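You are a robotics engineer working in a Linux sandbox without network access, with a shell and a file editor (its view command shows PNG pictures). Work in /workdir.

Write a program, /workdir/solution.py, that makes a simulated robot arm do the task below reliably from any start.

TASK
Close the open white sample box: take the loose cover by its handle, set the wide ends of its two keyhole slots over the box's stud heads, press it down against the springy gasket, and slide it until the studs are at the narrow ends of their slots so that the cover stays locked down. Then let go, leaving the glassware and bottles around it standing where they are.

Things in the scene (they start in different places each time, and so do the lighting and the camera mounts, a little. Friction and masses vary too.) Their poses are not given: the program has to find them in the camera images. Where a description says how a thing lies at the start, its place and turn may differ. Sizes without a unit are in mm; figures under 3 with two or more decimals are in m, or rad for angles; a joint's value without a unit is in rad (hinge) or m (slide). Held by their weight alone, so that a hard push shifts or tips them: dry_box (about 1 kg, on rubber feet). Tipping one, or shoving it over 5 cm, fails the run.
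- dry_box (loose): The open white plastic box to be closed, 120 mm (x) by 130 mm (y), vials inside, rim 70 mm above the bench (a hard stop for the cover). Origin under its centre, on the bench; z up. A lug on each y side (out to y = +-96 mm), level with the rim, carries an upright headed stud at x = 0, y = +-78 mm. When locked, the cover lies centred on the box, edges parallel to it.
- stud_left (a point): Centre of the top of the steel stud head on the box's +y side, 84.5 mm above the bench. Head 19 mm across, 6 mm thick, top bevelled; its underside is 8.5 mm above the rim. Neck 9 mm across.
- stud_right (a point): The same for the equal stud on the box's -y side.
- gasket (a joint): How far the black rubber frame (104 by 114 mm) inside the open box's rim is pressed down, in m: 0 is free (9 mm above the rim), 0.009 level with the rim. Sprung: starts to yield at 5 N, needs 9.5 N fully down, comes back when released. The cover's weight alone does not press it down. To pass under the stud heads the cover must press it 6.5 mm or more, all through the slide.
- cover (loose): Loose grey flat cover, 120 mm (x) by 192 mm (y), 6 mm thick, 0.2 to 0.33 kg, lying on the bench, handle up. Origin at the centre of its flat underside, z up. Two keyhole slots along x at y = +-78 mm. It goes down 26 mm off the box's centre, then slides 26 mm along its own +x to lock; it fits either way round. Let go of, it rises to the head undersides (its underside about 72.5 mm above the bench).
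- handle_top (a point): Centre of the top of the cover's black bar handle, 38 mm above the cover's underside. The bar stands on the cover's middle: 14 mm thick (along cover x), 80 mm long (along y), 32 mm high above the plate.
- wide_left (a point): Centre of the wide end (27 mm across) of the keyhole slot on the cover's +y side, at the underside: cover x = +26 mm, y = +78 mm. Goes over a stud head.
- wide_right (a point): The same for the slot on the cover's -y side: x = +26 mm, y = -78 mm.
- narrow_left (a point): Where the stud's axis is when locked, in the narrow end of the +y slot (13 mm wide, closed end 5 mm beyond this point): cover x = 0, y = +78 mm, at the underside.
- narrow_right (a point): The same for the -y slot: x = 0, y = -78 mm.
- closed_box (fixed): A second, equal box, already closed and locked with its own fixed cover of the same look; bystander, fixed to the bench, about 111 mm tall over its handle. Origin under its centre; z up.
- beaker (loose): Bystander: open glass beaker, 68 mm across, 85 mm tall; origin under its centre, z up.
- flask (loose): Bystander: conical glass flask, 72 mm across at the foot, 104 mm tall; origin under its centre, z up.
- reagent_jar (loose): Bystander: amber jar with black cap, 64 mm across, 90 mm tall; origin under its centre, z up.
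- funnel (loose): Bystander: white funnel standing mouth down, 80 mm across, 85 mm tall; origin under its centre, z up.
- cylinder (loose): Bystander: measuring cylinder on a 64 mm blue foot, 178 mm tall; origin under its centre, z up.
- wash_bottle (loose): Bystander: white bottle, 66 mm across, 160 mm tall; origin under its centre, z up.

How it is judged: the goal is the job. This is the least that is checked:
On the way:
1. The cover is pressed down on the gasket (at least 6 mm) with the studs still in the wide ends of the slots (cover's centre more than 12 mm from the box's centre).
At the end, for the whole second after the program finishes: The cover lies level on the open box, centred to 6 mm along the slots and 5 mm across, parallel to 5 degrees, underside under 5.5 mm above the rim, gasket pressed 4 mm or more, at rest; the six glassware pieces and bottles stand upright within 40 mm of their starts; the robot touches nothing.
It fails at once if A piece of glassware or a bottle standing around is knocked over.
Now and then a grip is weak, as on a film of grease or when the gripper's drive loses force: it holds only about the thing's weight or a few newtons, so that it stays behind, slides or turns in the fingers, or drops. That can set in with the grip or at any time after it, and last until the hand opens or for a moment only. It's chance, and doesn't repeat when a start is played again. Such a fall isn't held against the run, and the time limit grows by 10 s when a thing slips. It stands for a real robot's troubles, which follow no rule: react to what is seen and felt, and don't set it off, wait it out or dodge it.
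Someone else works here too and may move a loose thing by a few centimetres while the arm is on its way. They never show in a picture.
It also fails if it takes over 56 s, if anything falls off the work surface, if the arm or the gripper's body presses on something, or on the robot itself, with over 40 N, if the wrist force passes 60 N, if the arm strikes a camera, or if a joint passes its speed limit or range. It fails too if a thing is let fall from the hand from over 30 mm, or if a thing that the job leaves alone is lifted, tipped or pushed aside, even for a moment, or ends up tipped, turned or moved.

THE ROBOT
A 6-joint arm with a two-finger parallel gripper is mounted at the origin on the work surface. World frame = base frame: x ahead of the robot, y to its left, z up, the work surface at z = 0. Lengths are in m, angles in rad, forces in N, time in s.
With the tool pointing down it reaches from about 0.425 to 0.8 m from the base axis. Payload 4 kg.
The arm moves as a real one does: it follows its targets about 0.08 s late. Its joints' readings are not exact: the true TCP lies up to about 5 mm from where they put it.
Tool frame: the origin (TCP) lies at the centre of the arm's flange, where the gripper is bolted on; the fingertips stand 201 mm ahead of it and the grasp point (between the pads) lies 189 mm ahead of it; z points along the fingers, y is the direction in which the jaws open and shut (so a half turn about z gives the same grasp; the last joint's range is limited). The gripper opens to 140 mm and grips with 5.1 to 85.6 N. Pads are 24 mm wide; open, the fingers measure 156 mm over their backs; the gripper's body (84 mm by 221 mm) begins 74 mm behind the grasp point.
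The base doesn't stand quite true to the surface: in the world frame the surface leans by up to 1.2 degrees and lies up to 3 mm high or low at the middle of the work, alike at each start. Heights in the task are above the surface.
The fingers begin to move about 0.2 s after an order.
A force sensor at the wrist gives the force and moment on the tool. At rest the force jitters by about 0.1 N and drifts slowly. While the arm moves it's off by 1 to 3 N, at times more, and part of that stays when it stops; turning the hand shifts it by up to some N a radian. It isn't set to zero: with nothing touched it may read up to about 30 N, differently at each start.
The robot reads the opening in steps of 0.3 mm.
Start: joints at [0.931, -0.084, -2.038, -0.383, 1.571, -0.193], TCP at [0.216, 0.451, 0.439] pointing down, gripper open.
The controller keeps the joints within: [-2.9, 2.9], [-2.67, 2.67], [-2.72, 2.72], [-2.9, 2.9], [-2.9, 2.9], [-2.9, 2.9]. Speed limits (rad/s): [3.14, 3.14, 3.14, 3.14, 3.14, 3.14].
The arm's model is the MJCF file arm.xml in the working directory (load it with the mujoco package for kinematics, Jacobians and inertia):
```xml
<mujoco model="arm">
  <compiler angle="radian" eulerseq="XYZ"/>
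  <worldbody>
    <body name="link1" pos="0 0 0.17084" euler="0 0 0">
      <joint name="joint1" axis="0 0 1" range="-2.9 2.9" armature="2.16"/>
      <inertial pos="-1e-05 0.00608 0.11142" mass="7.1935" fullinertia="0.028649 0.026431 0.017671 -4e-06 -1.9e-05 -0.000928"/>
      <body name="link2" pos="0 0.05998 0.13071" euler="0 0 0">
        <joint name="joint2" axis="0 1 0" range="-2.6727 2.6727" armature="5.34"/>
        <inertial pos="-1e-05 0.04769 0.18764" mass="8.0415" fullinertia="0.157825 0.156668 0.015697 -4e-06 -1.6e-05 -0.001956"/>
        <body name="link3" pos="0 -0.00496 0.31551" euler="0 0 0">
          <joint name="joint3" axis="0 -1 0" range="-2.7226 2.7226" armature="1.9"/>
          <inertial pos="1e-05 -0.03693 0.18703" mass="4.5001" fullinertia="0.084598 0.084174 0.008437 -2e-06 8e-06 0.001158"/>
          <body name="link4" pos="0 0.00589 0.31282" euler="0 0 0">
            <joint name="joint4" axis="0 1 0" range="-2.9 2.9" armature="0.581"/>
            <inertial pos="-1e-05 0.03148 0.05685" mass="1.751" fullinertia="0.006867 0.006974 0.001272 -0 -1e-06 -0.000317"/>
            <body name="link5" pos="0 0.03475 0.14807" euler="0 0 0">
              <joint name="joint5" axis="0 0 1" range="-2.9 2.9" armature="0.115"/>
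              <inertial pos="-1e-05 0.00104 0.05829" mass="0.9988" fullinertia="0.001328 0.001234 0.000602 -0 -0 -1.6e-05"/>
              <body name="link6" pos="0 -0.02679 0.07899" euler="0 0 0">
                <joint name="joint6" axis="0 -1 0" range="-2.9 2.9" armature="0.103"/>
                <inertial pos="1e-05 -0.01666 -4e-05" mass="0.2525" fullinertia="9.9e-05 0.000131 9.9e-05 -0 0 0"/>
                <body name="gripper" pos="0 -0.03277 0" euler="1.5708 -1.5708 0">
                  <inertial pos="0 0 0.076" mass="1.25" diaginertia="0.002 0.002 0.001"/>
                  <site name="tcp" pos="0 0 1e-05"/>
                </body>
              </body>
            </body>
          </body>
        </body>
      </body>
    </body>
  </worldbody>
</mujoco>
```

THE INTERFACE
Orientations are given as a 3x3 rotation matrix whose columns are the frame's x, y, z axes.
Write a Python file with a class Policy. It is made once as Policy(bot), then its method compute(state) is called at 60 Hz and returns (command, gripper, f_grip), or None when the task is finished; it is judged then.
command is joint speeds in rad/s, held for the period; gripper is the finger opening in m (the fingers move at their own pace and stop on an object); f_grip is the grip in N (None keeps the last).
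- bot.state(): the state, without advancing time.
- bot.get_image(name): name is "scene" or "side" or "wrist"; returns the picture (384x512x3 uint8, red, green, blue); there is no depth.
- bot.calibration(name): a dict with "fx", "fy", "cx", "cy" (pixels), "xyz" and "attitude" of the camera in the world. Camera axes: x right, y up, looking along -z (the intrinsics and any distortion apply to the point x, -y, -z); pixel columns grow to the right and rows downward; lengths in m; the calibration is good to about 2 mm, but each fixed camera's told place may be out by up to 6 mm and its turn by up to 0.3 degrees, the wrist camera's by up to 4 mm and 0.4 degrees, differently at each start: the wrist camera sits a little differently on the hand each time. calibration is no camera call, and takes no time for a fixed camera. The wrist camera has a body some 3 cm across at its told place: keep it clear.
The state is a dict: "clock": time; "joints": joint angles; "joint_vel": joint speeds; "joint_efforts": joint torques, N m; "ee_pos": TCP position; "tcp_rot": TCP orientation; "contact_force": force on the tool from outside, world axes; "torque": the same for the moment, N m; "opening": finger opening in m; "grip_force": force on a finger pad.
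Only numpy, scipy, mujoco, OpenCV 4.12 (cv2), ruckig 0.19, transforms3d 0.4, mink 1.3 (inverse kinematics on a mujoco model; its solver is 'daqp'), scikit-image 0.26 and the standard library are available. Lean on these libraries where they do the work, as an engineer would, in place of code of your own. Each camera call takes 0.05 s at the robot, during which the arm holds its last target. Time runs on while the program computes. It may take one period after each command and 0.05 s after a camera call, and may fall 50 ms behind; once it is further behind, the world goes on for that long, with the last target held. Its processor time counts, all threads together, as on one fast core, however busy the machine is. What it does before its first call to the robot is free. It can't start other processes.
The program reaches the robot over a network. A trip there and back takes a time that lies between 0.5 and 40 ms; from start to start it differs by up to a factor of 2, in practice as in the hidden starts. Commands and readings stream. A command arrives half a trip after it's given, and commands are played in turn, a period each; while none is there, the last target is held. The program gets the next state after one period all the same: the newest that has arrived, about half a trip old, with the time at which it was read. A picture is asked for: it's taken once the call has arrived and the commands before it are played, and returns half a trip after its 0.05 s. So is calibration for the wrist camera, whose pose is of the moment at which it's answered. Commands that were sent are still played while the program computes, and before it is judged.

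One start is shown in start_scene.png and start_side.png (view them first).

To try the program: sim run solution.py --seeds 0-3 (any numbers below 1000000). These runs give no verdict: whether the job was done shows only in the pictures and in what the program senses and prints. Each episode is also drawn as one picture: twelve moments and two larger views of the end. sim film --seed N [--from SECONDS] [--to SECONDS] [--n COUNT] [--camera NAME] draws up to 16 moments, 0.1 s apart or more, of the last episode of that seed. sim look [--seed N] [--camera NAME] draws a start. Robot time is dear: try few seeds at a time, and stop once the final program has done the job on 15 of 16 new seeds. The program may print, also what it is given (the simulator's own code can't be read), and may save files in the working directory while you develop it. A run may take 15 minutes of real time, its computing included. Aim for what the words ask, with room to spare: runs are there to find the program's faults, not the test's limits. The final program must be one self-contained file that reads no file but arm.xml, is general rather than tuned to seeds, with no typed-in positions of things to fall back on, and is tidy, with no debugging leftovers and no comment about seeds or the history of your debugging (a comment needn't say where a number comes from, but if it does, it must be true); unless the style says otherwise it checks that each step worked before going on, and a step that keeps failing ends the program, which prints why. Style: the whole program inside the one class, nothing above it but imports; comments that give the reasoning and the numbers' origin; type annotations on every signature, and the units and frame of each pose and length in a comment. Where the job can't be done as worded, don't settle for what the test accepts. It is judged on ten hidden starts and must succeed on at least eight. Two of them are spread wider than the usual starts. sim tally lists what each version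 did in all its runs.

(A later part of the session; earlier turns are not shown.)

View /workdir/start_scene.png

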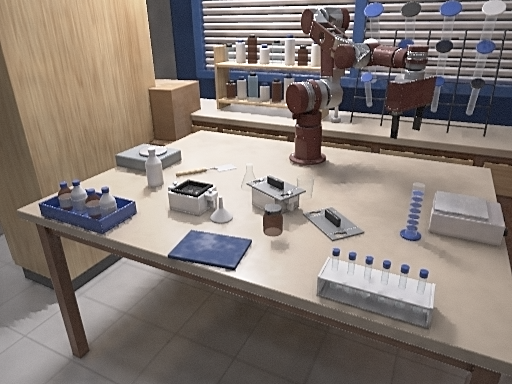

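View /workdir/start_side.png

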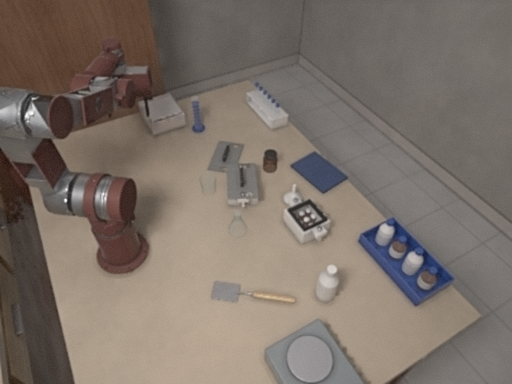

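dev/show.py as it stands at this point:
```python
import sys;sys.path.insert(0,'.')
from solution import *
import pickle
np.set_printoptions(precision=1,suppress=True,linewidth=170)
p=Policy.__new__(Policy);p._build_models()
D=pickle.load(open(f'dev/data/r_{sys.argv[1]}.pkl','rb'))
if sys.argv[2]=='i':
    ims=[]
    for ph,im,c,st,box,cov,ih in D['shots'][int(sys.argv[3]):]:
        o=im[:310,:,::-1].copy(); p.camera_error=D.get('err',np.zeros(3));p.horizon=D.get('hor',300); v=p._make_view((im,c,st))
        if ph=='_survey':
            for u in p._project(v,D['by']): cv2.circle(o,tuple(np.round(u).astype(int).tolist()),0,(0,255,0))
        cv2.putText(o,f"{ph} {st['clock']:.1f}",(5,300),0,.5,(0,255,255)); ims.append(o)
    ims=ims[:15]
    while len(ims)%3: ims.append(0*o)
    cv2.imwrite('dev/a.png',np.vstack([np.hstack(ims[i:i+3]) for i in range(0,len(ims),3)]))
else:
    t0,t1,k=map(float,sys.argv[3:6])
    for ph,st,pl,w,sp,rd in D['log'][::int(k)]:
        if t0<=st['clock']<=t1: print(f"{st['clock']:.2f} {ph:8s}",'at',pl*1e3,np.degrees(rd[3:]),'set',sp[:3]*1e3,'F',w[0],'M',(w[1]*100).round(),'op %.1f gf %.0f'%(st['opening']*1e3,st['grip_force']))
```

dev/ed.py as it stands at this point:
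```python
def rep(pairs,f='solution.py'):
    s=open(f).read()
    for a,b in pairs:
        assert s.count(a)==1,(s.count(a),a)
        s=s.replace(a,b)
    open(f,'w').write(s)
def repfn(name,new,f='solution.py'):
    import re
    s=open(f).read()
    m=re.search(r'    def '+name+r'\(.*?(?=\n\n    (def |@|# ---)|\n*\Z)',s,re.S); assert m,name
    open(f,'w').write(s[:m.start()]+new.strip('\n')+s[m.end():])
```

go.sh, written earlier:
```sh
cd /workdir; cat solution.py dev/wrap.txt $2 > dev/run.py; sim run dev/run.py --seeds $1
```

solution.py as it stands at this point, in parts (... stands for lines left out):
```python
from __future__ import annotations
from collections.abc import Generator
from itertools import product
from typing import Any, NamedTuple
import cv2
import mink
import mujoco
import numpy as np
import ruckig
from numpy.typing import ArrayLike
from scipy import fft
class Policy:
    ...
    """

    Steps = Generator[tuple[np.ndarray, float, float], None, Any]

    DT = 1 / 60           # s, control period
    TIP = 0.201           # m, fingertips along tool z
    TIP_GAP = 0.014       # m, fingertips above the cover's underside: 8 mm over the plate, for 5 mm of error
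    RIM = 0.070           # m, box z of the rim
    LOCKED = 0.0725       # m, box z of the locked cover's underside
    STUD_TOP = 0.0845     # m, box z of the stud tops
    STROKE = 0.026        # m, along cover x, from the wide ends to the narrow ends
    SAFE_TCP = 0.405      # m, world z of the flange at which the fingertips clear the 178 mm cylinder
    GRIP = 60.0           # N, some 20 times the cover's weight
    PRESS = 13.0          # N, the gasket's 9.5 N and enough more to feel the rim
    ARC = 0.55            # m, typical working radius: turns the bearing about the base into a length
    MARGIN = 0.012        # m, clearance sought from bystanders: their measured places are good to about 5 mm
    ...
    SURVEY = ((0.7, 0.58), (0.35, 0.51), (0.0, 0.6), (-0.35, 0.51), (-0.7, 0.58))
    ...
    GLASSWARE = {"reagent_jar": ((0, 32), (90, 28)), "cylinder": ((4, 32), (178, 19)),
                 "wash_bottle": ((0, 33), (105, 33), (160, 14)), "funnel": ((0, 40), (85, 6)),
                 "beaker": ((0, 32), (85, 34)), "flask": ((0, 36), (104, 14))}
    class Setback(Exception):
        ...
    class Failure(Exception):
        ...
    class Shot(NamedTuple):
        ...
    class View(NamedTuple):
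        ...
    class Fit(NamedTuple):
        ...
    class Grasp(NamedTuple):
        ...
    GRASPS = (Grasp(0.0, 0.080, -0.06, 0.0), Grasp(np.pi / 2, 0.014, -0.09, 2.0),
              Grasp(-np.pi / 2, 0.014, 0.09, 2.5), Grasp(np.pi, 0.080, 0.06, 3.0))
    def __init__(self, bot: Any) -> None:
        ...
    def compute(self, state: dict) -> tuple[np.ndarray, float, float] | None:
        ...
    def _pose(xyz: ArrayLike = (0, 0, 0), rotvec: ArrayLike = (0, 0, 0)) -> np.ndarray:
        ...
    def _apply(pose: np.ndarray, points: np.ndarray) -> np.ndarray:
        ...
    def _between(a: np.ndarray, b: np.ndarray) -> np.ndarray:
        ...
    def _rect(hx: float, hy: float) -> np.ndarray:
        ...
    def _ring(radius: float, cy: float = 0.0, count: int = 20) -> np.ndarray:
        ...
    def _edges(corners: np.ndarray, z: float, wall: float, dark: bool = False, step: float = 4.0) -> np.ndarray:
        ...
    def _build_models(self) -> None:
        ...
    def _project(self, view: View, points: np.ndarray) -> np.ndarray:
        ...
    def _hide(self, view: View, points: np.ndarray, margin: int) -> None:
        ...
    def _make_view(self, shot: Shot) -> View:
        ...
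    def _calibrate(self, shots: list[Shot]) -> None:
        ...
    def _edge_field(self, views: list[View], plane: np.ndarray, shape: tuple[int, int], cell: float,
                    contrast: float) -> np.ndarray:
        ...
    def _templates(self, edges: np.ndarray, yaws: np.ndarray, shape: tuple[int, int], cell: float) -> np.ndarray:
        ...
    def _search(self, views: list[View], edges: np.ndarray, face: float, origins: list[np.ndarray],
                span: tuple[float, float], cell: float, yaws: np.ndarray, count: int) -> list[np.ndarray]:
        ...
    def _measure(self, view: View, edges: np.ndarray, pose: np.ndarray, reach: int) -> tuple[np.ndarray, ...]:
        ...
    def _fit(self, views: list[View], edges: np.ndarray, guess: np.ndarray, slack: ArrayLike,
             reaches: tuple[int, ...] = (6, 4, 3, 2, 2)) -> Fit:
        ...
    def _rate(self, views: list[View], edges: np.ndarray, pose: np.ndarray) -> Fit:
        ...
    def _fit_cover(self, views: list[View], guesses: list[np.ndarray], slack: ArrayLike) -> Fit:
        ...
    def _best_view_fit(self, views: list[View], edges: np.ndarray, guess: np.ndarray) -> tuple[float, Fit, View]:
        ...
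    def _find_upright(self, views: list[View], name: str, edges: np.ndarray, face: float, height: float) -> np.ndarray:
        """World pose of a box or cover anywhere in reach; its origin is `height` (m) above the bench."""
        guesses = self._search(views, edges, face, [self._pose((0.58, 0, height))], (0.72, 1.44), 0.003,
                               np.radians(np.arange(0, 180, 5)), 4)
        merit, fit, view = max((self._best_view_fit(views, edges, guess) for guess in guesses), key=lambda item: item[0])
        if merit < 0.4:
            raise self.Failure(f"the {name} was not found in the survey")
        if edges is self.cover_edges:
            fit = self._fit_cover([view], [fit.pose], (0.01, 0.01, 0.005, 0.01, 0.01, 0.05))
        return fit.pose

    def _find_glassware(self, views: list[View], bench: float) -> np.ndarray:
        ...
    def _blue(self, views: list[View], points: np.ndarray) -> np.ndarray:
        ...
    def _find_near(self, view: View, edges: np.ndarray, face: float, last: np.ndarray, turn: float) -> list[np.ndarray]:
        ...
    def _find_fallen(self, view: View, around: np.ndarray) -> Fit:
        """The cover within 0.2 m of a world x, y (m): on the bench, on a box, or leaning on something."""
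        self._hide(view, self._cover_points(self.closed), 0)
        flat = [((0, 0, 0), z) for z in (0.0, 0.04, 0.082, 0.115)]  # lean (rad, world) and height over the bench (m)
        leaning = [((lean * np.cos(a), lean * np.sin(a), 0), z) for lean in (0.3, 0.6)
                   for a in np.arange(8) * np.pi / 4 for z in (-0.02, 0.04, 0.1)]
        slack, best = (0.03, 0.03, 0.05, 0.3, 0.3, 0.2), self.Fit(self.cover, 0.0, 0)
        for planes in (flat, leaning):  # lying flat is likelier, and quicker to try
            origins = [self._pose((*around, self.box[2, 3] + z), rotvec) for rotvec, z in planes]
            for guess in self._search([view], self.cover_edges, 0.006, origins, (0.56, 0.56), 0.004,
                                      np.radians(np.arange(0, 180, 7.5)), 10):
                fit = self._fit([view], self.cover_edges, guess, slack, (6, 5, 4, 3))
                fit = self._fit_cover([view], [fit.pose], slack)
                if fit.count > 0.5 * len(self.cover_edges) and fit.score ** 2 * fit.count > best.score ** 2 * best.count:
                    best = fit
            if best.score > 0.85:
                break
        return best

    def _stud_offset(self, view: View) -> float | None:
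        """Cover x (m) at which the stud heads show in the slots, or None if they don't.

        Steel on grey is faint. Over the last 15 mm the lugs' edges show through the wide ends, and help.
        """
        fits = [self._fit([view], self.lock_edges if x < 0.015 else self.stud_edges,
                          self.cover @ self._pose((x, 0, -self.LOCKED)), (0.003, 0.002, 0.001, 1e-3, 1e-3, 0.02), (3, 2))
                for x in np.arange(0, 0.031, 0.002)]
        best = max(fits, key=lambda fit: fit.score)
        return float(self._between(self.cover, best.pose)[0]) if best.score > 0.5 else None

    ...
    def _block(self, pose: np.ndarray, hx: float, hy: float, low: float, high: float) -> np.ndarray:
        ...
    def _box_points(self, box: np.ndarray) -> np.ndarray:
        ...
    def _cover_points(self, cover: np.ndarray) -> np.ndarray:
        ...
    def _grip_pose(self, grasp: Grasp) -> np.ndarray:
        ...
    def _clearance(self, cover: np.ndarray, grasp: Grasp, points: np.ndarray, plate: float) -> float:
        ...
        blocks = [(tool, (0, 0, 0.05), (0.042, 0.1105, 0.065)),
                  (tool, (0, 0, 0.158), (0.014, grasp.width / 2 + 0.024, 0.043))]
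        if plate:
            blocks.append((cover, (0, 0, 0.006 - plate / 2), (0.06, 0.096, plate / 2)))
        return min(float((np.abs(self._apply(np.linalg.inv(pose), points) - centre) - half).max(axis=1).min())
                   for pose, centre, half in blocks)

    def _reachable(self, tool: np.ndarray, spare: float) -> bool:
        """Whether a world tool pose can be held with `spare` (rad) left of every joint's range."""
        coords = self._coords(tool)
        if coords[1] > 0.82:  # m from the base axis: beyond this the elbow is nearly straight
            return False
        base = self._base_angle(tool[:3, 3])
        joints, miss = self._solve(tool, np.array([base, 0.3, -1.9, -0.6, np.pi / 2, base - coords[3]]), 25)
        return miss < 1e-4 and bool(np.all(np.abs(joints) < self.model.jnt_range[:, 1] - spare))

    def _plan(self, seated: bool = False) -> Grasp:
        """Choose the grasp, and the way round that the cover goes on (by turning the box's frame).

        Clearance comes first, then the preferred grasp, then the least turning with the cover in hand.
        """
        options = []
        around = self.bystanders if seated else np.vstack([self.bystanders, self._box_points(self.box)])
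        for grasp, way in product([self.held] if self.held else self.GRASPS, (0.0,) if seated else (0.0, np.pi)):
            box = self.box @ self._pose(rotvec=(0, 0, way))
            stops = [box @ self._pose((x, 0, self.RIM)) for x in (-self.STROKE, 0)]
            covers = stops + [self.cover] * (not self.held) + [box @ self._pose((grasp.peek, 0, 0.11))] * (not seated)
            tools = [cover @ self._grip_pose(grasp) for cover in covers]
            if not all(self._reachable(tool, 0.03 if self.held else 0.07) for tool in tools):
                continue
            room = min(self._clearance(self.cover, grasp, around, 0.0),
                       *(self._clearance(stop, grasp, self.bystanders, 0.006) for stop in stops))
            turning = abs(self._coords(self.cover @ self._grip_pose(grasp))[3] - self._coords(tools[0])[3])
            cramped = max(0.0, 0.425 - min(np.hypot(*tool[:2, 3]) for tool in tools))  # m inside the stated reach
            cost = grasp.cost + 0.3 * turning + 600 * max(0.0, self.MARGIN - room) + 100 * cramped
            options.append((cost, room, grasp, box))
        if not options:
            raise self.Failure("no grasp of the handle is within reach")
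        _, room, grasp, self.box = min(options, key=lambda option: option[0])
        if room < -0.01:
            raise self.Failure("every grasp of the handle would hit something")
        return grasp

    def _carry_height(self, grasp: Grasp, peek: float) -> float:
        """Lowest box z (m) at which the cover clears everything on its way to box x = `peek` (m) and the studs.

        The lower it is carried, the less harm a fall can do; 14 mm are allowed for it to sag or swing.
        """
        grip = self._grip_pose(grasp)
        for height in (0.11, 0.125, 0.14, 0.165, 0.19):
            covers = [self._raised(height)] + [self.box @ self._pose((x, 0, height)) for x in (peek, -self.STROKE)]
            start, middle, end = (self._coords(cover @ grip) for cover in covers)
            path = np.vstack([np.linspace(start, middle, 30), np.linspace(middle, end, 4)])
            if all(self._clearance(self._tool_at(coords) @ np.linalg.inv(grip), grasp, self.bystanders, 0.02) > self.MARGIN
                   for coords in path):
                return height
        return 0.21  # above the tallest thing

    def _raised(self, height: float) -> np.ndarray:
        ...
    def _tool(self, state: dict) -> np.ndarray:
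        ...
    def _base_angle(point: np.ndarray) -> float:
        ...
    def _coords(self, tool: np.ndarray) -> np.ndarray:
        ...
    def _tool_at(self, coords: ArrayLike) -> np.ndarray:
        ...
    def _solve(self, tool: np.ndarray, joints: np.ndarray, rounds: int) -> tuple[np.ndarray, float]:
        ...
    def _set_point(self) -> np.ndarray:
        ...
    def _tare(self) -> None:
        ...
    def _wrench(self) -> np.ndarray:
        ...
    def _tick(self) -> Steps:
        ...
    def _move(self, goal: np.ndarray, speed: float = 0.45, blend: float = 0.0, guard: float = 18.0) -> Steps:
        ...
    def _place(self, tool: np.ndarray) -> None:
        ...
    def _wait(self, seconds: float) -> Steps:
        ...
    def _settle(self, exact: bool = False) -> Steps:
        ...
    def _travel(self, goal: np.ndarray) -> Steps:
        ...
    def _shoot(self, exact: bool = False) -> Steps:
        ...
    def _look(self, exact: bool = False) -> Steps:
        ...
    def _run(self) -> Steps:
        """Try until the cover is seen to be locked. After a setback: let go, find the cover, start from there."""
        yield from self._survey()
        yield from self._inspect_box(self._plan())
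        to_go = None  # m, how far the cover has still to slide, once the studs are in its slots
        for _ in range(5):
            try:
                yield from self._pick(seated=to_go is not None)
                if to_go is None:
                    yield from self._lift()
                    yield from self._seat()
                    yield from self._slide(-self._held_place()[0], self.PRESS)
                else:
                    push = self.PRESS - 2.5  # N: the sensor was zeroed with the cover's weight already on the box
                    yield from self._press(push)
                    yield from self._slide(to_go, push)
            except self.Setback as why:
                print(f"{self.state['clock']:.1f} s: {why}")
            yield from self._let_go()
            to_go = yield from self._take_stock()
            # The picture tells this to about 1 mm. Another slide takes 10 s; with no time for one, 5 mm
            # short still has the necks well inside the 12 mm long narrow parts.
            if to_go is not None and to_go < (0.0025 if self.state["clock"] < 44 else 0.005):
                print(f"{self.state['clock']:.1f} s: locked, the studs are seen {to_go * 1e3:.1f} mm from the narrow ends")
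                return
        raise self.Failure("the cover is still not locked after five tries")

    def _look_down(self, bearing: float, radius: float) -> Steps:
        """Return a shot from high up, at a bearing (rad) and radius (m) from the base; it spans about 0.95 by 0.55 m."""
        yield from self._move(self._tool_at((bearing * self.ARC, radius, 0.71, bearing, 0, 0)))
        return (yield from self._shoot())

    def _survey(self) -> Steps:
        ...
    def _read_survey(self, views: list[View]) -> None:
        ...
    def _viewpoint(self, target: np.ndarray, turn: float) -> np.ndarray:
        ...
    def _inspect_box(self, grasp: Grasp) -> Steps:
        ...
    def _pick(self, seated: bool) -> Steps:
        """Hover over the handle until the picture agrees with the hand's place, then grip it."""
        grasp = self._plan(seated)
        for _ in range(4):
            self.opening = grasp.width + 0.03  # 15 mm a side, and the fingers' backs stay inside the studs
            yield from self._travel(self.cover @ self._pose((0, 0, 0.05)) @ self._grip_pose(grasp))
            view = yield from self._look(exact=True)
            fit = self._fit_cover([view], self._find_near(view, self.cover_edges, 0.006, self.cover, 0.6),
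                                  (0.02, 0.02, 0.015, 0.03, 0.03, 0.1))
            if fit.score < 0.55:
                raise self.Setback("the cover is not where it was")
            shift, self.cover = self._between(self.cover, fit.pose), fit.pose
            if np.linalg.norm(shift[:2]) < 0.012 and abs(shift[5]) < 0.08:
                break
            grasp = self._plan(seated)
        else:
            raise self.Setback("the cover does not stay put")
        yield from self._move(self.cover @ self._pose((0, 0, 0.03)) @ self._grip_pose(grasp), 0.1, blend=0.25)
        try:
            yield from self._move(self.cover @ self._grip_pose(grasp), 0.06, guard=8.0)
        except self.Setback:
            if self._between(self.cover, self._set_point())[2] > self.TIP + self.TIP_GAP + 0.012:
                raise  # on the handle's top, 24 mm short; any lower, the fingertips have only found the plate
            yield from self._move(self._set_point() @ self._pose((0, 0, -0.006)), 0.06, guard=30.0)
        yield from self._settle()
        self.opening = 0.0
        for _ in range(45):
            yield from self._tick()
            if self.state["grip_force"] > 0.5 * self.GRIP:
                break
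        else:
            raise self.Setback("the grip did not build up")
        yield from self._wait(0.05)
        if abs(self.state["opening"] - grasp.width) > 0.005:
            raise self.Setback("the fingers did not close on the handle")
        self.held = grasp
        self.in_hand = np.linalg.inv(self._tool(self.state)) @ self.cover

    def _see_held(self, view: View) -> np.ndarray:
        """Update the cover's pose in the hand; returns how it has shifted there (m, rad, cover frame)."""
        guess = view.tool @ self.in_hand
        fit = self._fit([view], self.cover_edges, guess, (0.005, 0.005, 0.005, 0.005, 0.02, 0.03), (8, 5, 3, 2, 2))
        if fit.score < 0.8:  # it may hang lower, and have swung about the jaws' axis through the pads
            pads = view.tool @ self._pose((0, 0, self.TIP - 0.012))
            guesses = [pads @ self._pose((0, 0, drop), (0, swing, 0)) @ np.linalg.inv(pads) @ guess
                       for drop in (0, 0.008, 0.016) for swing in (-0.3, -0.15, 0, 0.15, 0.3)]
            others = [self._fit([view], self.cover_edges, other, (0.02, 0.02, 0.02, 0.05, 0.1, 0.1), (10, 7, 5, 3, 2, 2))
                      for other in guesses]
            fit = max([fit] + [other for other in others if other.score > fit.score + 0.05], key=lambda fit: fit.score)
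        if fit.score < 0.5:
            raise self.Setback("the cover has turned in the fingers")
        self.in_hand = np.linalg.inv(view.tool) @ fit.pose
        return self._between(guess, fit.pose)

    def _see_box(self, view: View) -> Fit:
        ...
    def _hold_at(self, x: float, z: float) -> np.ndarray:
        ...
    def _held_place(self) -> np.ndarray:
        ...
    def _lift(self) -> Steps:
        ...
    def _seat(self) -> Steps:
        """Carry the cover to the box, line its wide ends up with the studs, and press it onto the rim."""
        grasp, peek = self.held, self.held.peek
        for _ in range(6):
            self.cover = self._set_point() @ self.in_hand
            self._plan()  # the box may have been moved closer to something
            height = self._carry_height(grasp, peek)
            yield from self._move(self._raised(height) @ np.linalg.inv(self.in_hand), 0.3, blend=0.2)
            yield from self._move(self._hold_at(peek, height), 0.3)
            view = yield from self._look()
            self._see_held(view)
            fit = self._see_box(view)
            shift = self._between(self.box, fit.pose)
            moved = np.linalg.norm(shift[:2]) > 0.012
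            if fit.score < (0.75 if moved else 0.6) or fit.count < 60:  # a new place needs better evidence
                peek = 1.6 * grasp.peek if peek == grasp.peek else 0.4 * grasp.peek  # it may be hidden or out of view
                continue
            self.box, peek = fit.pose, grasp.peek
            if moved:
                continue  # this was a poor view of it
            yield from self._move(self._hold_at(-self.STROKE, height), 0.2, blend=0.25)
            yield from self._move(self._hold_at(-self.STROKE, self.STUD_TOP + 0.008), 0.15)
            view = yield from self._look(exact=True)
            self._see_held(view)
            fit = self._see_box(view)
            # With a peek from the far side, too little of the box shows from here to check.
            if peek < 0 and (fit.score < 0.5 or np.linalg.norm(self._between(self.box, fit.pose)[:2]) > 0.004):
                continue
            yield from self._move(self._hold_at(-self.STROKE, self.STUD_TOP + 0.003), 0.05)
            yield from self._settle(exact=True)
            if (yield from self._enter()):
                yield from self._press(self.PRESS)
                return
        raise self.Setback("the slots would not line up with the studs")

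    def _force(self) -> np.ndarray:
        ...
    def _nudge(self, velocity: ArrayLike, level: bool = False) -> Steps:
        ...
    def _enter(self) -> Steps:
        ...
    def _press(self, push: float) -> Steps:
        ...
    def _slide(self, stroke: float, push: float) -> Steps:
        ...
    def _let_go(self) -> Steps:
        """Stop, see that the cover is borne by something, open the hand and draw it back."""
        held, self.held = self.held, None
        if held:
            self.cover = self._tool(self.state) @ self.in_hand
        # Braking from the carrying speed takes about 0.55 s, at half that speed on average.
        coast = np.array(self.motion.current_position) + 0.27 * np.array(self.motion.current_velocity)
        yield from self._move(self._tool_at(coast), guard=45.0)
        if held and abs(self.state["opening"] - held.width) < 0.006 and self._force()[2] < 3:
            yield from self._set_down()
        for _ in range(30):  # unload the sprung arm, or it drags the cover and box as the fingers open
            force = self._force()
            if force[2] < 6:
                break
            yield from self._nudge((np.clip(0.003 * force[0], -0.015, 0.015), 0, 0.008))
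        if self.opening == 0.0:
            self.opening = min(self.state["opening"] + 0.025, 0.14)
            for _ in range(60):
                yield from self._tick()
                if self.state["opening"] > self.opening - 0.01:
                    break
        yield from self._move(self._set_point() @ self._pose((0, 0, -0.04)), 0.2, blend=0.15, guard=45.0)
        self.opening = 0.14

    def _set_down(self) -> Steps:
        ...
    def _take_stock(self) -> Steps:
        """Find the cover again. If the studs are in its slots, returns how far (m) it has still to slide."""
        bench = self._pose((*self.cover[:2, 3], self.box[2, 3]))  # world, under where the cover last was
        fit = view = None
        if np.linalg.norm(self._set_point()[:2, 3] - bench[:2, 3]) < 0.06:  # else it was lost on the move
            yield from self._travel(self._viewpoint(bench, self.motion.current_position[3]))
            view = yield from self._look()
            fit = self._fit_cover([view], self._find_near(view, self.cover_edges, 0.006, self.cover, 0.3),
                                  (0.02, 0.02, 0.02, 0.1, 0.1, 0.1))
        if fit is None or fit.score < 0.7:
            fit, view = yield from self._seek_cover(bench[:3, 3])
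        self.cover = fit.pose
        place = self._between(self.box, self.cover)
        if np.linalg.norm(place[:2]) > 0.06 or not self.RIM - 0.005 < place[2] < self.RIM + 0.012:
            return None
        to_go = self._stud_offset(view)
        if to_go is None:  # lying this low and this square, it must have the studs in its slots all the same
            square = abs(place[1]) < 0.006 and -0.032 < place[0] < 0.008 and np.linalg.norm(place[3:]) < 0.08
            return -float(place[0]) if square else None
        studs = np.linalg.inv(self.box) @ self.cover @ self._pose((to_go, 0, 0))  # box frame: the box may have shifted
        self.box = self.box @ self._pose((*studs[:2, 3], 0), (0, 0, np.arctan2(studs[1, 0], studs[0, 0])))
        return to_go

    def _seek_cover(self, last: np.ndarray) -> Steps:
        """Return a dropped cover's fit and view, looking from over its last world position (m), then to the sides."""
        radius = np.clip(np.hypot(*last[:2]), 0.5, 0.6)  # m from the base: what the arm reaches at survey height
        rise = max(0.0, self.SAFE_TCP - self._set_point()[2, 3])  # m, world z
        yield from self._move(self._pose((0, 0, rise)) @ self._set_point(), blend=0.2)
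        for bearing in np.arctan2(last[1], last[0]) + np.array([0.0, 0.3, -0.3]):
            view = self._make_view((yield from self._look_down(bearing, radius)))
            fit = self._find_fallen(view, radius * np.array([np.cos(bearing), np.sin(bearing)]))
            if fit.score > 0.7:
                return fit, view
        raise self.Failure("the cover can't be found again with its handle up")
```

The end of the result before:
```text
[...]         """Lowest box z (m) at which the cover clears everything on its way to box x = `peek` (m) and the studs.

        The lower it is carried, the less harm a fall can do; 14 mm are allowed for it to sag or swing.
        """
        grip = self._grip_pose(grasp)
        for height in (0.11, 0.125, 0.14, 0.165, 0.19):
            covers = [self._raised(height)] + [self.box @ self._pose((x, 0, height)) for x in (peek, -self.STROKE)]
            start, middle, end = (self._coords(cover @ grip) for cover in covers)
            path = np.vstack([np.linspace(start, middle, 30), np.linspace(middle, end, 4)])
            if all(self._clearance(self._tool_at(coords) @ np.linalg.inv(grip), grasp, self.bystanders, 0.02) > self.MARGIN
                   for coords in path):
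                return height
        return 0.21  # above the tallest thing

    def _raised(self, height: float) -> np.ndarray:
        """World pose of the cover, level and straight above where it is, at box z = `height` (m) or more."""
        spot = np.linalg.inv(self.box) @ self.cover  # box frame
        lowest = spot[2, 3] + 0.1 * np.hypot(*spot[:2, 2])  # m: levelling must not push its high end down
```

```bash
cd /workdir; python - <<'E'
import pickle,numpy as np
np.set_printoptions(precision=2,suppress=True,linewidth=170)
D=pickle.load(open('dev/data/r_165346.pkl','rb'))
for ph,st,pl,w,*_ in D['log'][-110::5]: print(round(st['clock'],2),ph,st['ee_pos'],st['tcp_rot'][:,2],w[0],st['joints'],st['joint_vel'])
E
python dev/show.py 166992 l 40 47.5 15; sim film --seed 18 --from 23.5 --to 30 --n 8
```

View /workdir/pics/film_29_18.png

```text
27.84 _take_stock [0.56 0.2  0.71] [ 0.  0. -1.] [-0.16 -0.92  0.78] [ 0.19  0.31 -0.69  0.56  1.57 -0.16] [ 0.02 -0.    0.02  0.05  0.    0.08]
27.93 _take_stock [0.56 0.2  0.71] [ 0.  0. -1.] [-0.2  -0.81 -0.31] [ 0.19  0.31 -0.69  0.57  1.57 -0.16] [-0.01  0.01 -0.01  0.   -0.    0.01]
28.01 _take_stock [0.56 0.2  0.71] [ 0.  0. -1.] [0. 0. 0.] [ 0.19  0.31 -0.69  0.57  1.57 -0.16] [ 0.01  0.01 -0.    0.    0.    0.  ]
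28.56 _pick [0.56 0.2  0.71] [-0. -0. -1.] [-0.5   0.02  0.15] [ 0.19  0.31 -0.69  0.57  1.57 -0.16] [-0.  0.  0. -0. -0.  0.]
28.64 _pick [0.56 0.2  0.71] [-0.  0. -1.] [-0.74 -0.05  0.37] [ 0.19  0.31 -0.69  0.57  1.57 -0.16] [-0.02  0.02  0.01 -0.    0.03  0.04]
28.73 _pick [0.56 0.2  0.71] [-0.    0.01 -1.  ] [-1.26 -0.28  1.48] [ 0.18  0.32 -0.69  0.57  1.58 -0.15] [-0.08  0.14  0.08 -0.    0.11  0.16]
28.81 _pick [0.57 0.2  0.7 ] [-0.01  0.02 -1.  ] [-0.24 -0.17  0.7 ] [ 0.17  0.34 -0.68  0.57  1.59 -0.13] [-0.15  0.35  0.23  0.04  0.17  0.35]
28.89 _pick [0.59 0.19 0.69] [-0.04  0.03 -1.  ] [-0.25 -1.09  1.82] [ 0.16  0.38 -0.65  0.57  1.61 -0.1 ] [-0.16  0.59  0.35  0.13  0.21  0.5 ]
28.98 _pick [0.61 0.19 0.67] [-0.08  0.04 -1.  ] [ 0.37  0.51 -1.21] [ 0.15  0.43 -0.62  0.59  1.62 -0.05] [-0.15  0.75  0.41  0.19  0.23  0.54]
29.06 _pick [0.63 0.18 0.64] [-0.13  0.06 -0.99] [-1.35  2.54 -0.67] [ 0.13  0.5  -0.59  0.61  1.64 -0.01] [-0.14  0.85  0.42  0.24  0.23  0.53]
29.14 _pick [0.65 0.18 0.6 ] [-0.19  0.07 -0.98] [ 1.8   1.78 -0.12] [ 0.12  0.57 -0.55  0.63  1.66  0.04] [-0.14  0.95  0.53  0.31  0.22  0.52]
29.23 _pick [0.67 0.18 0.57] [-0.25  0.08 -0.97] [-0.26 -1.88 -0.9 ] [ 0.11  0.66 -0.49  0.66  1.68  0.08] [-0.14  1.12  0.85  0.48  0.2   0.51]
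29.31 _pick [0.69 0.17 0.53] [-0.31  0.1  -0.95] [-0.07 -0.93  2.1 ] [ 0.1   0.77 -0.39  0.71  1.7   0.12] [-0.14  1.5   1.63  0.89  0.18  0.5 ]
29.39 _pick [0.71 0.17 0.49] [-0.38  0.11 -0.92] [ 6.38 -0.13  9.7 ] [ 0.09  0.92 -0.2   0.83  1.71  0.16] [-0.15  2.29  2.93  2.09  0.18  0.49]
29.48 _let_go [0.73 0.16 0.42] [-0.48  0.12 -0.87] [  0.83   4.96 -32.36] [ 0.07  1.08 -0.08  0.92  1.72  0.2 ] [-0.19  0.66 -0.36 -0.14  0.04  0.49]
29.56 _let_go [0.73 0.15 0.42] [-0.48  0.12 -0.87] [ 1.46 -4.2   1.31] [ 0.06  1.07 -0.08  0.91  1.72  0.2 ] [ 0.05 -0.15  0.48  0.08  0.01 -0.12]
29.64 _let_go [0.72 0.16 0.43] [-0.46  0.12 -0.88] [0.55 4.18 0.27] [ 0.07  1.06 -0.07  0.91  1.72  0.2 ] [ 0.11 -0.4  -0.87 -0.36  0.01 -0.03]
29.73 _let_go [0.72 0.16 0.43] [-0.48  0.11 -0.87] [-1.88  0.04  2.73] [ 0.08  1.07 -0.06  0.93  1.72  0.2 ] [-0.05  0.33  0.47  0.48 -0.05 -0.02]
29.81 _let_go [0.72 0.16 0.41] [-0.51  0.11 -0.85] [-0.53  0.   -7.5 ] [0.07 1.13 0.03 1.   1.72 0.19] [-0.03  0.75  1.23  0.86 -0.03 -0.02]
29.89 _let_go [0.72 0.15 0.41] [-0.51  0.11 -0.86] [ -1.42  -1.34 -15.08] [0.07 1.14 0.04 1.   1.72 0.19] [-0.03 -0.63 -0.8  -0.72 -0.01 -0.02]
29.98 _let_go [0.72 0.15 0.45] [-0.44  0.12 -0.89] [ 2.85 -1.41  1.1 ] [ 0.07  1.03 -0.07  0.92  1.72  0.19] [-0.02 -1.35 -1.04 -0.64 -0.   -0.01]
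30.06 _take_stock [0.71 0.15 0.48] [-0.39  0.12 -0.91] [4.15 1.9  1.16] [ 0.07  0.94 -0.17  0.86  1.72  0.19] [ 0.02 -0.85 -1.25 -0.88  0.03 -0.01]
40.12 _seat    at [-26.3  -0.1  87.3] [-0.   0.1 -0. ] set [-26.    0.   85.7] F [-0.3 -0.3  0.3] M [ 5. -3.  0.] op 13.8 gf 60
40.38 _seat    at [-26.5  -0.2  84.2] [-0.  0. -0.] set [-26.    0.   82.7] F [0.4 0.3 0.5] M [-7.  9. -0.] op 13.8 gf 60
40.62 _seat    at [-26.2  -0.1  81. ] [ 0.  0. -0.] set [-26.    0.   79.7] F [ 0.2  0.1 -0. ] M [-2.  5. -0.] op 13.8 gf 60
40.88 _seat    at [-26.8  -0.4  78.9] [-0.   0.1  0. ] set [-26.    0.   76.7] F [2.1 0.4 5. ] M [17. -6. -2.] op 13.8 gf 60
41.12 _seat    at [-26.8  -0.4  75.8] [-0.   0.1  0. ] set [-26.    0.   73.7] F [2.4 0.3 6.4] M [ 9. 21. -2.] op 13.8 gf 60
41.38 _seat    at [-26.8  -0.4  72.8] [-0.   0.1  0. ] set [-26.    0.   71.5] F [ 1.  -0.1  7.5] M [ 5. 17. -2.] op 13.8 gf 60
41.62 _seat    at [-26.8  -0.4  71.6] [-0.   0.1  0. ] set [-26.    0.   70.3] F [ 0.8 -0.1  8.6] M [ 2. 17. -2.] op 13.8 gf 60
41.88 _seat    at [-26.8  -0.4  70.4] [-0.   0.1  0. ] set [-26.   0.  69.] F [ 0.9 -0.   8.4] M [ 2. 18. -3.] op 13.8 gf 60
42.12 _seat    at [-26.8  -0.4  69.1] [-0.   0.1  0. ] set [-26.    0.   67.8] F [ 0.9 -0.2  8.3] M [ 6. 18. -2.] op 13.8 gf 60
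42.38 _seat    at [-26.7  -0.5  67.9] [-0.   0.1  0. ] set [-26.    0.   66.5] F [ 0.7 -0.1  8.5] M [ 4. 13. -2.] op 13.8 gf 60
42.62 _seat    at [-26.7  -0.5  66.6] [-0.   0.1  0. ] set [-26.    0.   65.3] F [ 1.1 -0.3  8.5] M [ 7. 22. -2.] op 13.8 gf 60
42.88 _seat    at [-26.7  -0.5  65.4] [-0.   0.1  0. ] set [-26.   0.  64.] F [ 0.9 -0.   8.2] M [ 1. 16. -4.] op 13.8 gf 60
43.12 _seat    at [-26.8  -0.5  64.1] [-0.   0.1  0. ] set [-26.    0.   62.8] F [1.5 0.4 9. ] M [-1. 17. -3.] op 13.8 gf 60
43.38 _slide   at [-26.8  -0.6  63.7] [-0.1  0.2  0. ] set [-24.    0.1  62.3] F [ 2.3  0.5 13.4] M [-1. 20. -3.] op 13.8 gf 63
43.62 _slide   at [-24.9   0.   64.1] [-0.1  0.4 -0.1] set [-20.2  -0.2  61.8] F [-4.8 -1.   8.9] M [-5. 26. -1.] op 13.8 gf 63
43.88 _slide   at [-21.6   0.2  63.7] [-0.   0.4 -0.1] set [-16.5  -0.7  61.3] F [-5.4 -0.1  9.4] M [-5. 12.  0.] op 13.8 gf 63
44.12 _slide   at [-18.3   0.   63.7] [-0.   0.5 -0.1] set [-12.7  -0.9  60.9] F [-5.9  0.4 10.2] M [-8.  6. -2.] op 13.8 gf 64
44.38 _slide   at [-14.9  -0.3  63.7] [-0.   0.5 -0.1] set [-9.  -1.1 60.7] F [-6.2  0.5 11. ] M [-7. -2. -1.] op 13.8 gf 64
44.62 _slide   at [-11.3  -0.5  63.7] [-0.   0.6 -0.1] set [-5.2 -1.2 60.5] F [-5.8  0.2 11.2] M [-6.  6. -1.] op 13.8 gf 64
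44.88 _slide   at [-7.7 -0.6 63.7] [-0.   0.6 -0.1] set [-1.5 -1.2 60.3] F [-6.6 -0.  11.5] M [ -1. -11.  -1.] op 13.8 gf 64
45.12 _slide   at [-4.  -0.6 63.7] [-0.   0.6 -0.1] set [ 1.6 -1.1 60.2] F [-6.2  0.3 12. ] M [-9. -5. -0.] op 13.8 gf 64
45.38 _slide   at [-2.7 -0.7 63.7] [-0.1  0.6 -0.1] set [ 2.8 -1.1 60.1] F [-6.6 -0.3 12.1] M [  3. -11.   1.] op 13.8 gf 64
45.62 _slide   at [-1.5 -0.7 63.7] [-0.1  0.6 -0.1] set [ 4.1 -1.1 60. ] F [-6.9 -0.1 12.1] M [ -1. -18.   0.] op 13.8 gf 64
45.88 _slide   at [-0.3 -0.7 63.7] [-0.1  0.7 -0.1] set [ 5.3 -1.1 59.9] F [-6.9 -0.3 12.5] M [  3. -18.  -0.] op 13.8 gf 64
46.12 _slide   at [ 0.8 -0.6 63.7] [-0.1  0.7 -0.1] set [ 6.6 -1.  59.8] F [-8.1 -0.8 11.4] M [  3. -11.   5.] op 13.8 gf 64
46.38 _let_go  at [ 1.6 -0.6 63.7] [-0.1  0.7 -0.1] set [ 6.4 -1.1 60.2] F [-9.1 -0.8 11.2] M [ 4. -9. 10.] op 13.8 gf 64
46.62 _let_go  at [ 1.5 -0.6 63.6] [ 0.   0.4 -0. ] set [ 4.  -1.1 62.2] F [ 0.6  2.5 13.5] M [3. 5. 4.] op 13.8 gf 65
46.88 _let_go  at [ 1.6 -0.6 64.1] [ 0.1  0.2 -0. ] set [ 2.8 -1.1 63.6] F [-0.2  1.1  8.5] M [-6. 26.  1.] op 13.8 gf 64
47.12 _let_go  at [ 2.9 -2.1 63.8] [-0.1  0.   0.1] set [ 2.8 -1.1 63.6] F [ 5.4 -0.5 11.3] M [15. -2. -1.] op 27.6 gf 4
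47.38 _let_go  at [ 3.5 -2.  65.7] [-0.1 -0.1  0.1] set [ 2.7 -1.1 73.3] F [ 0.6 -3.5  7.2] M [ 1. 14.  7.] op 38.7 gf 3
picture: /workdir/pics/part_0_18.png
```

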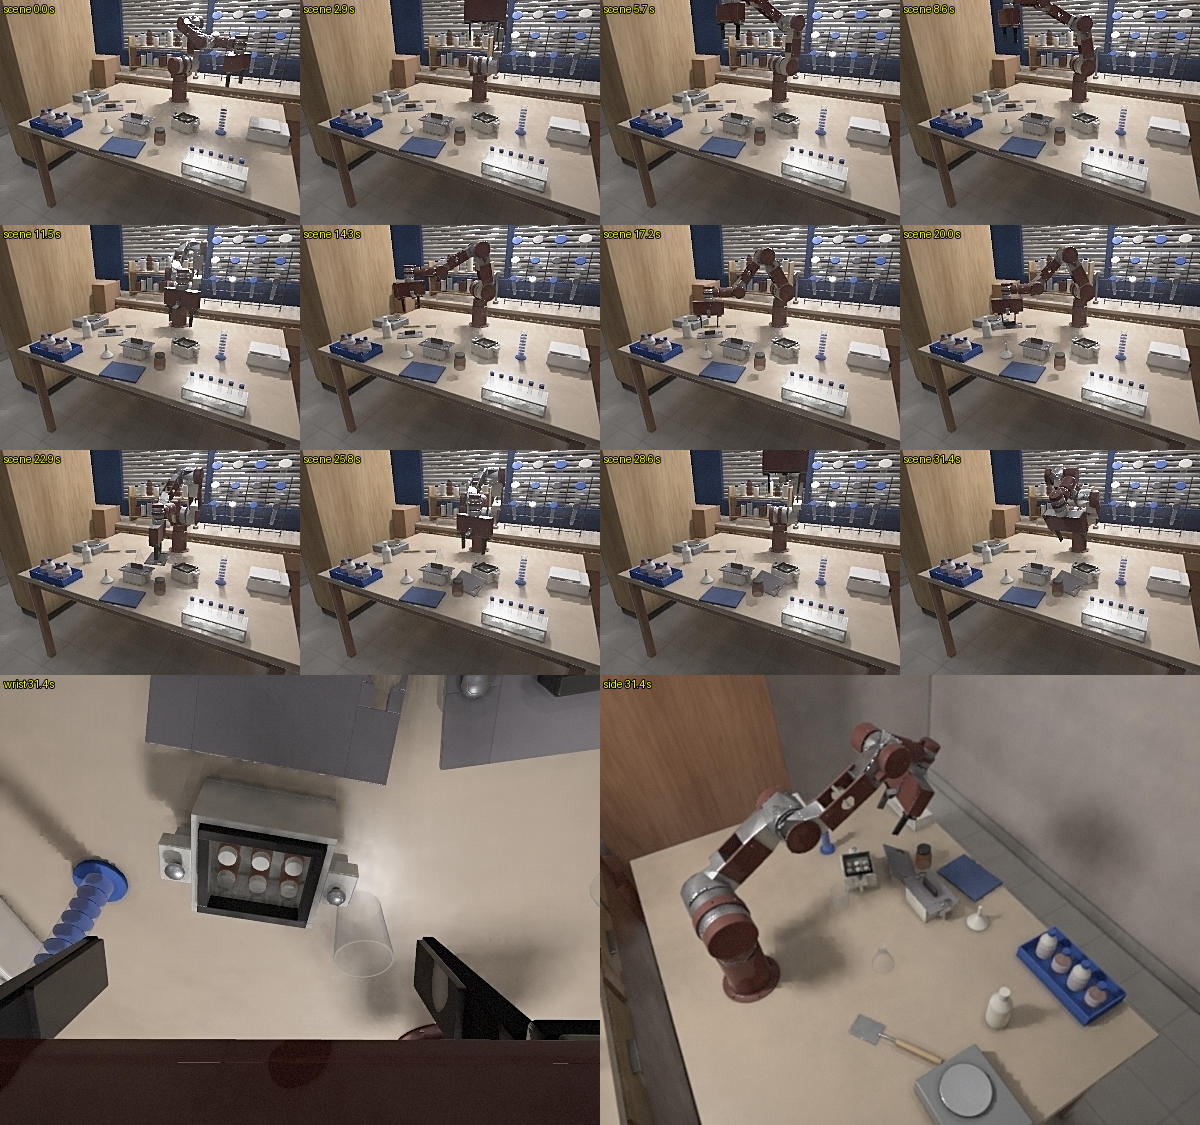

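```bash
cd /workdir; python - <<'E'
import sys;sys.path.insert(0,'dev')
from ed import *
repfn('_reachable','''
    def _reachable(self, tool: np.ndarray, spare: float) -> bool:
        """Whether a world tool pose can be held with `spare` (rad) left of every joint's range.

        The elbow must stay bent by 0.45 rad, as the joints race when it nears straight.
        """
        base = self._base_angle(tool[:3, 3])
        start = np.array([base, 0.3, -1.9, -0.6, np.pi / 2, base - self._coords(tool)[3]])  # rad: hand down, elbow up
        joints, miss = self._solve(tool, start, 25)
        return miss < 1e-4 and joints[2] < -0.45 and bool(np.all(np.abs(joints) < self.model.jnt_range[:, 1] - spare))
''')
repfn('_travel','''
    def _tips(self, tool: np.ndarray) -> np.ndarray:
        """World position (m) midway between the fingertips of a world tool pose."""
        return tool[:3, 3] + self.TIP * tool[:3, 2]

    def _pass_over(self, tool: np.ndarray) -> Steps:
        """If a world tool pose is down among the things, head for the upright pose at a safe height over it."""
        x, y, z = self._tips(tool)
        if z < self.SAFE_TCP - self.TIP - 0.015:
            upright = self._tool_at((self.ARC * np.arctan2(y, x), np.hypot(x, y), self.SAFE_TCP,
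                                     self._coords(tool)[3], 0, 0))
            yield from self._move(upright, blend=0.15)

    def _travel(self, goal: np.ndarray) -> Steps:
        """Take the empty hand to a world pose, over the top of everything unless it's close by."""
        start = self._set_point()
        if np.linalg.norm((goal - start)[:2, 3]) > 0.07 or np.linalg.norm(self._between(start, goal)[3:]) > 0.3:
            yield from self._pass_over(start)
            yield from self._pass_over(goal)
        yield from self._move(goal)
''')
rep([("""        rise = max(0.0, self.SAFE_TCP - self._set_point()[2, 3])  # m, world z
        yield from self._move(self._pose((0, 0, rise)) @ self._set_point(), blend=0.2)
""","""        yield from self._pass_over(self._set_point())
"""),
("if np.linalg.norm(self._set_point()[:2, 3] - bench[:2, 3]) < 0.06:  # else","if np.linalg.norm(self._tips(self._set_point())[:2] - bench[:2, 3]) < 0.07:  # else"),
("""            covers = stops + [self.cover] * (not self.held) + [box @ self._pose((grasp.peek, 0, 0.11))] * (not seated)
""","""            covers = list(stops)  # world poses of the cover for which the hand must be able to stand on it
            if not self.held:
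                covers += [self.cover, self.cover @ self._pose((0, 0, self.HOVER))]
            if not seated:
                covers.append(box @ self._pose((grasp.peek, 0, 0.11)))
"""),
("self._travel(self.cover @ self._pose((0, 0, 0.05)) @","self._travel(self.cover @ self._pose((0, 0, self.HOVER)) @"),
("    RIM = 0.070 ","    HOVER = 0.05          # m, along cover z from the grip to the last look: fingertips 26 mm over the handle\n    RIM = 0.070 "),
("""        grasp, peek = self.held, self.held.peek
""","""        # A cover that slips at the peek position topples off the box, so with the grasp that shows
        # enough of the box from straight over the studs, the first look is from there.
        grasp = self.held
        peek = -self.STROKE if grasp.turn == 0 else grasp.peek  # m, box x
"""),
("peek = 1.6 * grasp.peek if peek == grasp.peek else 0.4 * grasp.peek  # it may be hidden or out of view","peek = 1.6 * grasp.peek if peek == grasp.peek else grasp.peek  # it may be hidden under the cover"),
("""        for _ in range(30):  # unload the sprung arm, or it drags the cover and box as the fingers open
            force = self._force()
            if force[2] < 6:
                break
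            yield from self._nudge((np.clip(0.003 * force[0], -0.015, 0.015), 0, 0.008))
""","""        # Ease off until the stud heads take the gasket's push, or the fingertips may drag the cover
        # back as they open. The last part is slow, so as not to pull the box up by them.
        for _ in range(120):
            force = self._force()
            if force[2] < 5:
                break
            yield from self._nudge((np.clip(0.002 * force[0], -0.015, 0.015), 0, 0.012 if force[2] > 11 else 0.006))
"""),
("""        merit, fit, view = max((self._best_view_fit(views, edges, guess) for guess in guesses), key=lambda item: item[0])
""","""        fits = [self._best_view_fit(views, edges, guess) for guess in guesses]
        merit, fit, view = max(fits, key=lambda item: item[0])
"""),
("if fit.count > 0.5 * len(self.cover_edges) and fit.score ** 2 * fit.count > best.score ** 2 * best.count:","if fit.count > len(self.cover_edges) / 2 and fit.score ** 2 * fit.count > best.score ** 2 * best.count:"),
("""        fits = [self._fit([view], self.lock_edges if x < 0.015 else self.stud_edges,
                          self.cover @ self._pose((x, 0, -self.LOCKED)), (0.003, 0.002, 0.001, 1e-3, 1e-3, 0.02), (3, 2))
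""","""        slack = (0.003, 0.002, 0.001, 1e-3, 1e-3, 0.02)
        fits = [self._fit([view], self.lock_edges if x < 0.015 else self.stud_edges,
                          self.cover @ self._pose((x, 0, -self.LOCKED)), slack, (3, 2))
"""),
("""            if all(self._clearance(self._tool_at(coords) @ np.linalg.inv(grip), grasp, self.bystanders, 0.02) > self.MARGIN
                   for coords in path):""","""            swept = (self._tool_at(coords) @ np.linalg.inv(grip) for coords in path)  # cover poses, world
            if all(self._clearance(cover, grasp, self.bystanders, 0.02) > self.MARGIN for cover in swept):"""),
("locked, the studs are seen {to_go * 1e3:.1f} mm from the narrow ends","locked, studs {to_go * 1e3:.1f} mm from the narrow ends"),
("Return a shot from high up, at a bearing (rad) and radius (m) from the base; it spans about 0.95 by 0.55 m.","Return a shot of about 0.95 by 0.55 m of bench, at a bearing (rad) and radius (m) from the base."),
("""            others = [self._fit([view], self.cover_edges, other, (0.02, 0.02, 0.02, 0.05, 0.1, 0.1), (10, 7, 5, 3, 2, 2))
                      for other in guesses]
""","""            slack = (0.02, 0.02, 0.02, 0.05, 0.1, 0.1)
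            others = [self._fit([view], self.cover_edges, other, slack, (10, 7, 5, 3, 2, 2)) for other in guesses]
"""),
])
E
cat > dev/f6.txt <<'E'

_W=Policy
class Policy(_W):
    done=0
    def compute(s,st):
        r=super().compute(st)
        if r and s.phase=='_seat' and not s.done and np.linalg.norm(s._held_place()[:2]-(-.026,0))<[.004,.06][s.tag%2]: s.done=st['clock']; s.say('INJECT drop',s._held_place()*1e3)
        if r and s.done and st['clock']<s.done+.12: r=(r[0],.1,r[2])
        return r
E
sh dev/go.sh 18-20 dev/f6.txt; sh dev/go.sh 21 dev/f1.txt
```

```text
seed 18: ran (42.13 s, 1.36 s of it while the program computed)
  peaks (forces smoothed over 0.04 s; joint_speed as a share of its limit): {'wrist_N': 13.39, 'joint_speed': 0.62}; upsets: ['cover was moved 35 mm at 14.3 s']
  printed:
    [7.1] cal [-2.4 -0.6 -3.4] 309
    [7.1] plan 0.0 box [500.8 223.2  -7.4] yaw 160.1 n [0.5, 0.27] cover [ 435.1 -404.6   -6.8] yaw -143.0 n [0.53, 0.54]
    [11.4] plan 0.0 box [501.8 222.1  -7.4] yaw 160.4 n [0.72, 0.2] cover [ 435.1 -404.6   -6.8] yaw -143.0 n [0.53, 0.54]
    [16.2] plan 0.0 box [501.8 222.1  -7.4] yaw 160.4 n [0.72, 0.2] cover [ 468.1 -388.9   -3.7] yaw -143.4 n [-2.58, -0.31]
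    [19.5] held [-0.   0.   0.5] [0.  0.3 0.1] dz 0.5 sc 0.88
    [19.5] height 0.14
    [23.7] INJECT drop [-28.2   1.7 139.3]
    23.9 s: the handle slipped out of the fingers
    [27.9] fallen [525.1 215.4  69.2] yaw 159.6 n [4.72, -1.91] 0.95 270
    [27.9] stud 0.028603157465081686 cover in box [-23.4  -0.9  76.8] [-0.6 -4.5 -0.7]
    [27.9] plan 0.0 box [497.4 225.   -7.4] yaw 159.7 n [0.72, 0.2] cover [525.1 215.4  69.2] yaw 159.6 n [4.72, -1.91]
    [40.7] stud 0.00029243435635345483 cover in box [ 0.4  0.4 71.9] [ 0.   0.6 -0.1]
    40.7 s: locked, studs 0.3 mm from the narrow ends
    [40.7] tag 165346
seed 19: ran (47.29 s, 1.41 s of it while the program computed)
  peaks (forces smoothed over 0.04 s; joint_speed as a share of its limit): {'wrist_N': 13.07, 'joint_speed': 0.61}
  printed:
    [7.1] cal [-0.7 -3.2 -0.8] 298
    [7.1] plan 0.0 box [541.5 115.2  -6.2] yaw 159.4 n [0.34, 0.51] cover [ 517.4 -265.7  -11.5] yaw 3.5 n [0.79, -0.27]
    [11.5] plan 0.0 box [539.9 113.8  -7. ] yaw 159.3 n [1.02, 0.48] cover [ 517.4 -265.7  -11.5] yaw 3.5 n [0.79, -0.27]
    [17.4] held [ 0.5 -0.4  0.6] [-0.1 -0.7  0.1] dz 0.5 sc 0.94
    [17.4] height 0.125
    [20.1] INJECT drop [-26.9   3.2 123.7]
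    20.4 s: the handle slipped out of the fingers
    [24.6] fallen [565.2 107.7  68.5] yaw 159.4 n [1.28, -0.03] 0.95 270
    [24.6] stud 0.016838973751222674 cover in box [-24.7  -2.2  75.9] [-0.4 -0.4  0.1]
    [24.6] plan 0.0 box [548.  113.   -7.2] yaw 159.4 n [1.02, 0.48] cover [565.2 107.7  68.5] yaw 159.4 n [1.28, -0.03]
    [36.7] stud 0.004334627711387817 cover in box [ 2.9  2.2 72.4] [ 0.1  0.1 -0.1]
    [36.7] plan 0.0 box [540.5 113.6  -7.1] yaw 159.3 n [1.02, 0.48] cover [545.8 112.6  65.2] yaw 159.3 n [0.92, 0.58]
    [45.9] stud 0.00048713229200936237 cover in box [ 0.3 -0.1 71.9] [-0.2  0.2 -0.1]
    45.9 s: locked, studs 0.5 mm from the narrow ends
    [45.9] tag 166992
seed 20: stopped at 56.00 s: out of time (56.0 s, 1.82 s of it while the program computed)
  peaks (forces smoothed over 0.04 s; joint_speed as a share of its limit): {'wrist_N': 24.83, 'joint_speed': 0.61}; upsets: ['cover was moved 26 mm at 12.5 s']
  printed:
    [7.1] cal [-0.2 -1.2 -2.3] 296
    [7.1] plan 0.0 box [490.  244.2  -4.8] yaw 0.7 n [0.44, 0.07] cover [ 523.2 -261.2  -10.2] yaw -133.0 n [0.73, -0.04]
    [11.2] plan 0.0 box [490.6 242.7  -8.1] yaw 0.8 n [1.65, 0.72] cover [ 523.2 -261.2  -10.2] yaw -133.0 n [0.73, -0.04]
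    [14.7] plan 0.0 box [490.6 242.7  -8.1] yaw 0.8 n [1.65, 0.72] cover [ 504.1 -248.3   -6.1] yaw -133.1 n [0.76, 0.17]
    [18.1] held [ 0.4 -0.3  0.8] [-0.  -0.3  0. ] dz 0.6 sc 0.90
    [18.1] height 0.14
    [20.8] INJECT drop [  2.6 -50.9 140.1]
    21.0 s: the handle slipped out of the fingers
    [25.0] fallen [463.6 248.   69.2] yaw 0.8 n [1.24, 0.22] 0.93 270
    [25.0] stud 0.025143017680614554 cover in box [-29.2   4.7  76.6] [ 0.5 -0.4 -0. ]
    [25.0] plan 0.0 box [486.5 247.4  -8.1] yaw 0.8 n [1.65, 0.72] cover [463.6 248.   69.2] yaw 0.8 n [1.24, 0.22]
    31.5 s: the cover jammed while sliding
    [33.7] stud 0.015217182404792806 cover in box [-10.4  -0.3  72.4] [ 0.8  0.2 -0. ]
    [33.7] plan 0.0 box [491.3 247.1  -8.2] yaw 0.7 n [1.65, 0.72] cover [478.1 247.8  64.6] yaw 0.7 n [1.87, -0.06]
    [42.1] stud 0.015427295551529663 cover in box [ 2.8 -0.4 72.6] [0.6 0.3 0.2]
    [42.1] plan 0.0 box [509.5 246.9  -8.7] yaw 1.0 n [1.65, 0.72] cover [496.2 247.6  64.3] yaw 0.9 n [1.91, 0.14]
    [50.3] stud 0.03044153018498552 cover in box [ 3.8  0.4 72.8] [0.7 0.3 0.1]
    [50.3] plan 0.0 box [543.7 248.   -9.7] yaw 1.0 n [1.65, 0.72] cover [515.4 248.3  64. ] yaw 1.0 n [1.96, -0.02]
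    [52.4] tag 165365
    [53.5] tag 165365
    [54.5] tag 165365
    [55.6] tag 165365
seed 18 drawn, picture: /workdir/pics/film_32_18.png
seed 19 drawn, picture: /workdir/pics/film_32_19.png
seed 20 drawn, picture: /workdir/pics/film_32_20.png
3 run
seed 21: ran (38.15 s, 1.09 s of it while the program computed)
  peaks (forces smoothed over 0.04 s; joint_speed as a share of its limit): {'wrist_N': 18.83, 'joint_speed': 0.61}
  printed:
    [7.1] cal [ 1.2 -0.9 -1.4] 291
    [7.1] plan 0.0 box [ 613.9 -321.1   -2.2] yaw -19.1 n [0.31, 0.43] cover [607.7 165.4 -14.5] yaw 23.7 n [-0.36, 0.03]
    [10.0] plan 0.0 box [ 614.1 -320.2   -6.3] yaw -19.1 n [1.24, 0.16] cover [607.7 165.4 -14.5] yaw 23.7 n [-0.36, 0.03]
    [15.2] held [0.2 0.  0.8] [ 0.1  0.2 -0.1] dz 0.8 sc 0.93
    [15.2] INJECT box estimate off
    [15.2] height 0.125
    [18.1] held [0.1 0.1 1.4] [ 0.2  1.4 -0.1] dz 0.5 sc 0.90
    [18.1] seebox [-112.9 -160.9    0. ] [  0.    0.  -23.4] 0.22 60
    [18.1] height 0.11
    [19.2] held [ 0.3 -0.   1.5] [ 0.3  1.3 -0.1] dz 0.2 sc 0.92
    [19.2] seebox [-30.8 -15.4  -0.3] [ 0.   0.  -8.5] 1.00 120
    [19.2] height 0.11
    [20.1] held [ 0.3 -0.   1.4] [ 0.4  1.1 -0.2] dz -0.1 sc 0.92
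    [20.1] seebox [ 0.  -0.2  0.5] [ 0. -0.  0.] 0.92 207
    [21.7] held [ 0.3 -0.1  1.6] [ 0.4  1.  -0.1] dz 0.1 sc 0.91
    [21.7] seebox [ 0.2 -0.1  0.1] [0.  0.  0.1] 1.00 116
    [24.5] INJECT short slide
    [29.2] stud 0.0111702861624281 cover in box [-10.9   0.1  72.6] [ 0.2  0.6 -0.1]
    [29.2] plan 0.0 box [ 614.4 -320.3   -6.1] yaw -19.1 n [1.23, 0.16] cover [ 605.4 -316.4   66.7] yaw -19.1 n [1.73, -0.25]
    [36.8] stud 0.00030455313986088584 cover in box [ 0.2 -1.6 72.1] [ 0.5  0.9 -0.1]
    36.8 s: locked, studs 0.3 mm from the narrow ends
    [36.8] tag 164260
seed 21 drawn, picture: /workdir/pics/film_33_21.png
1 run
```

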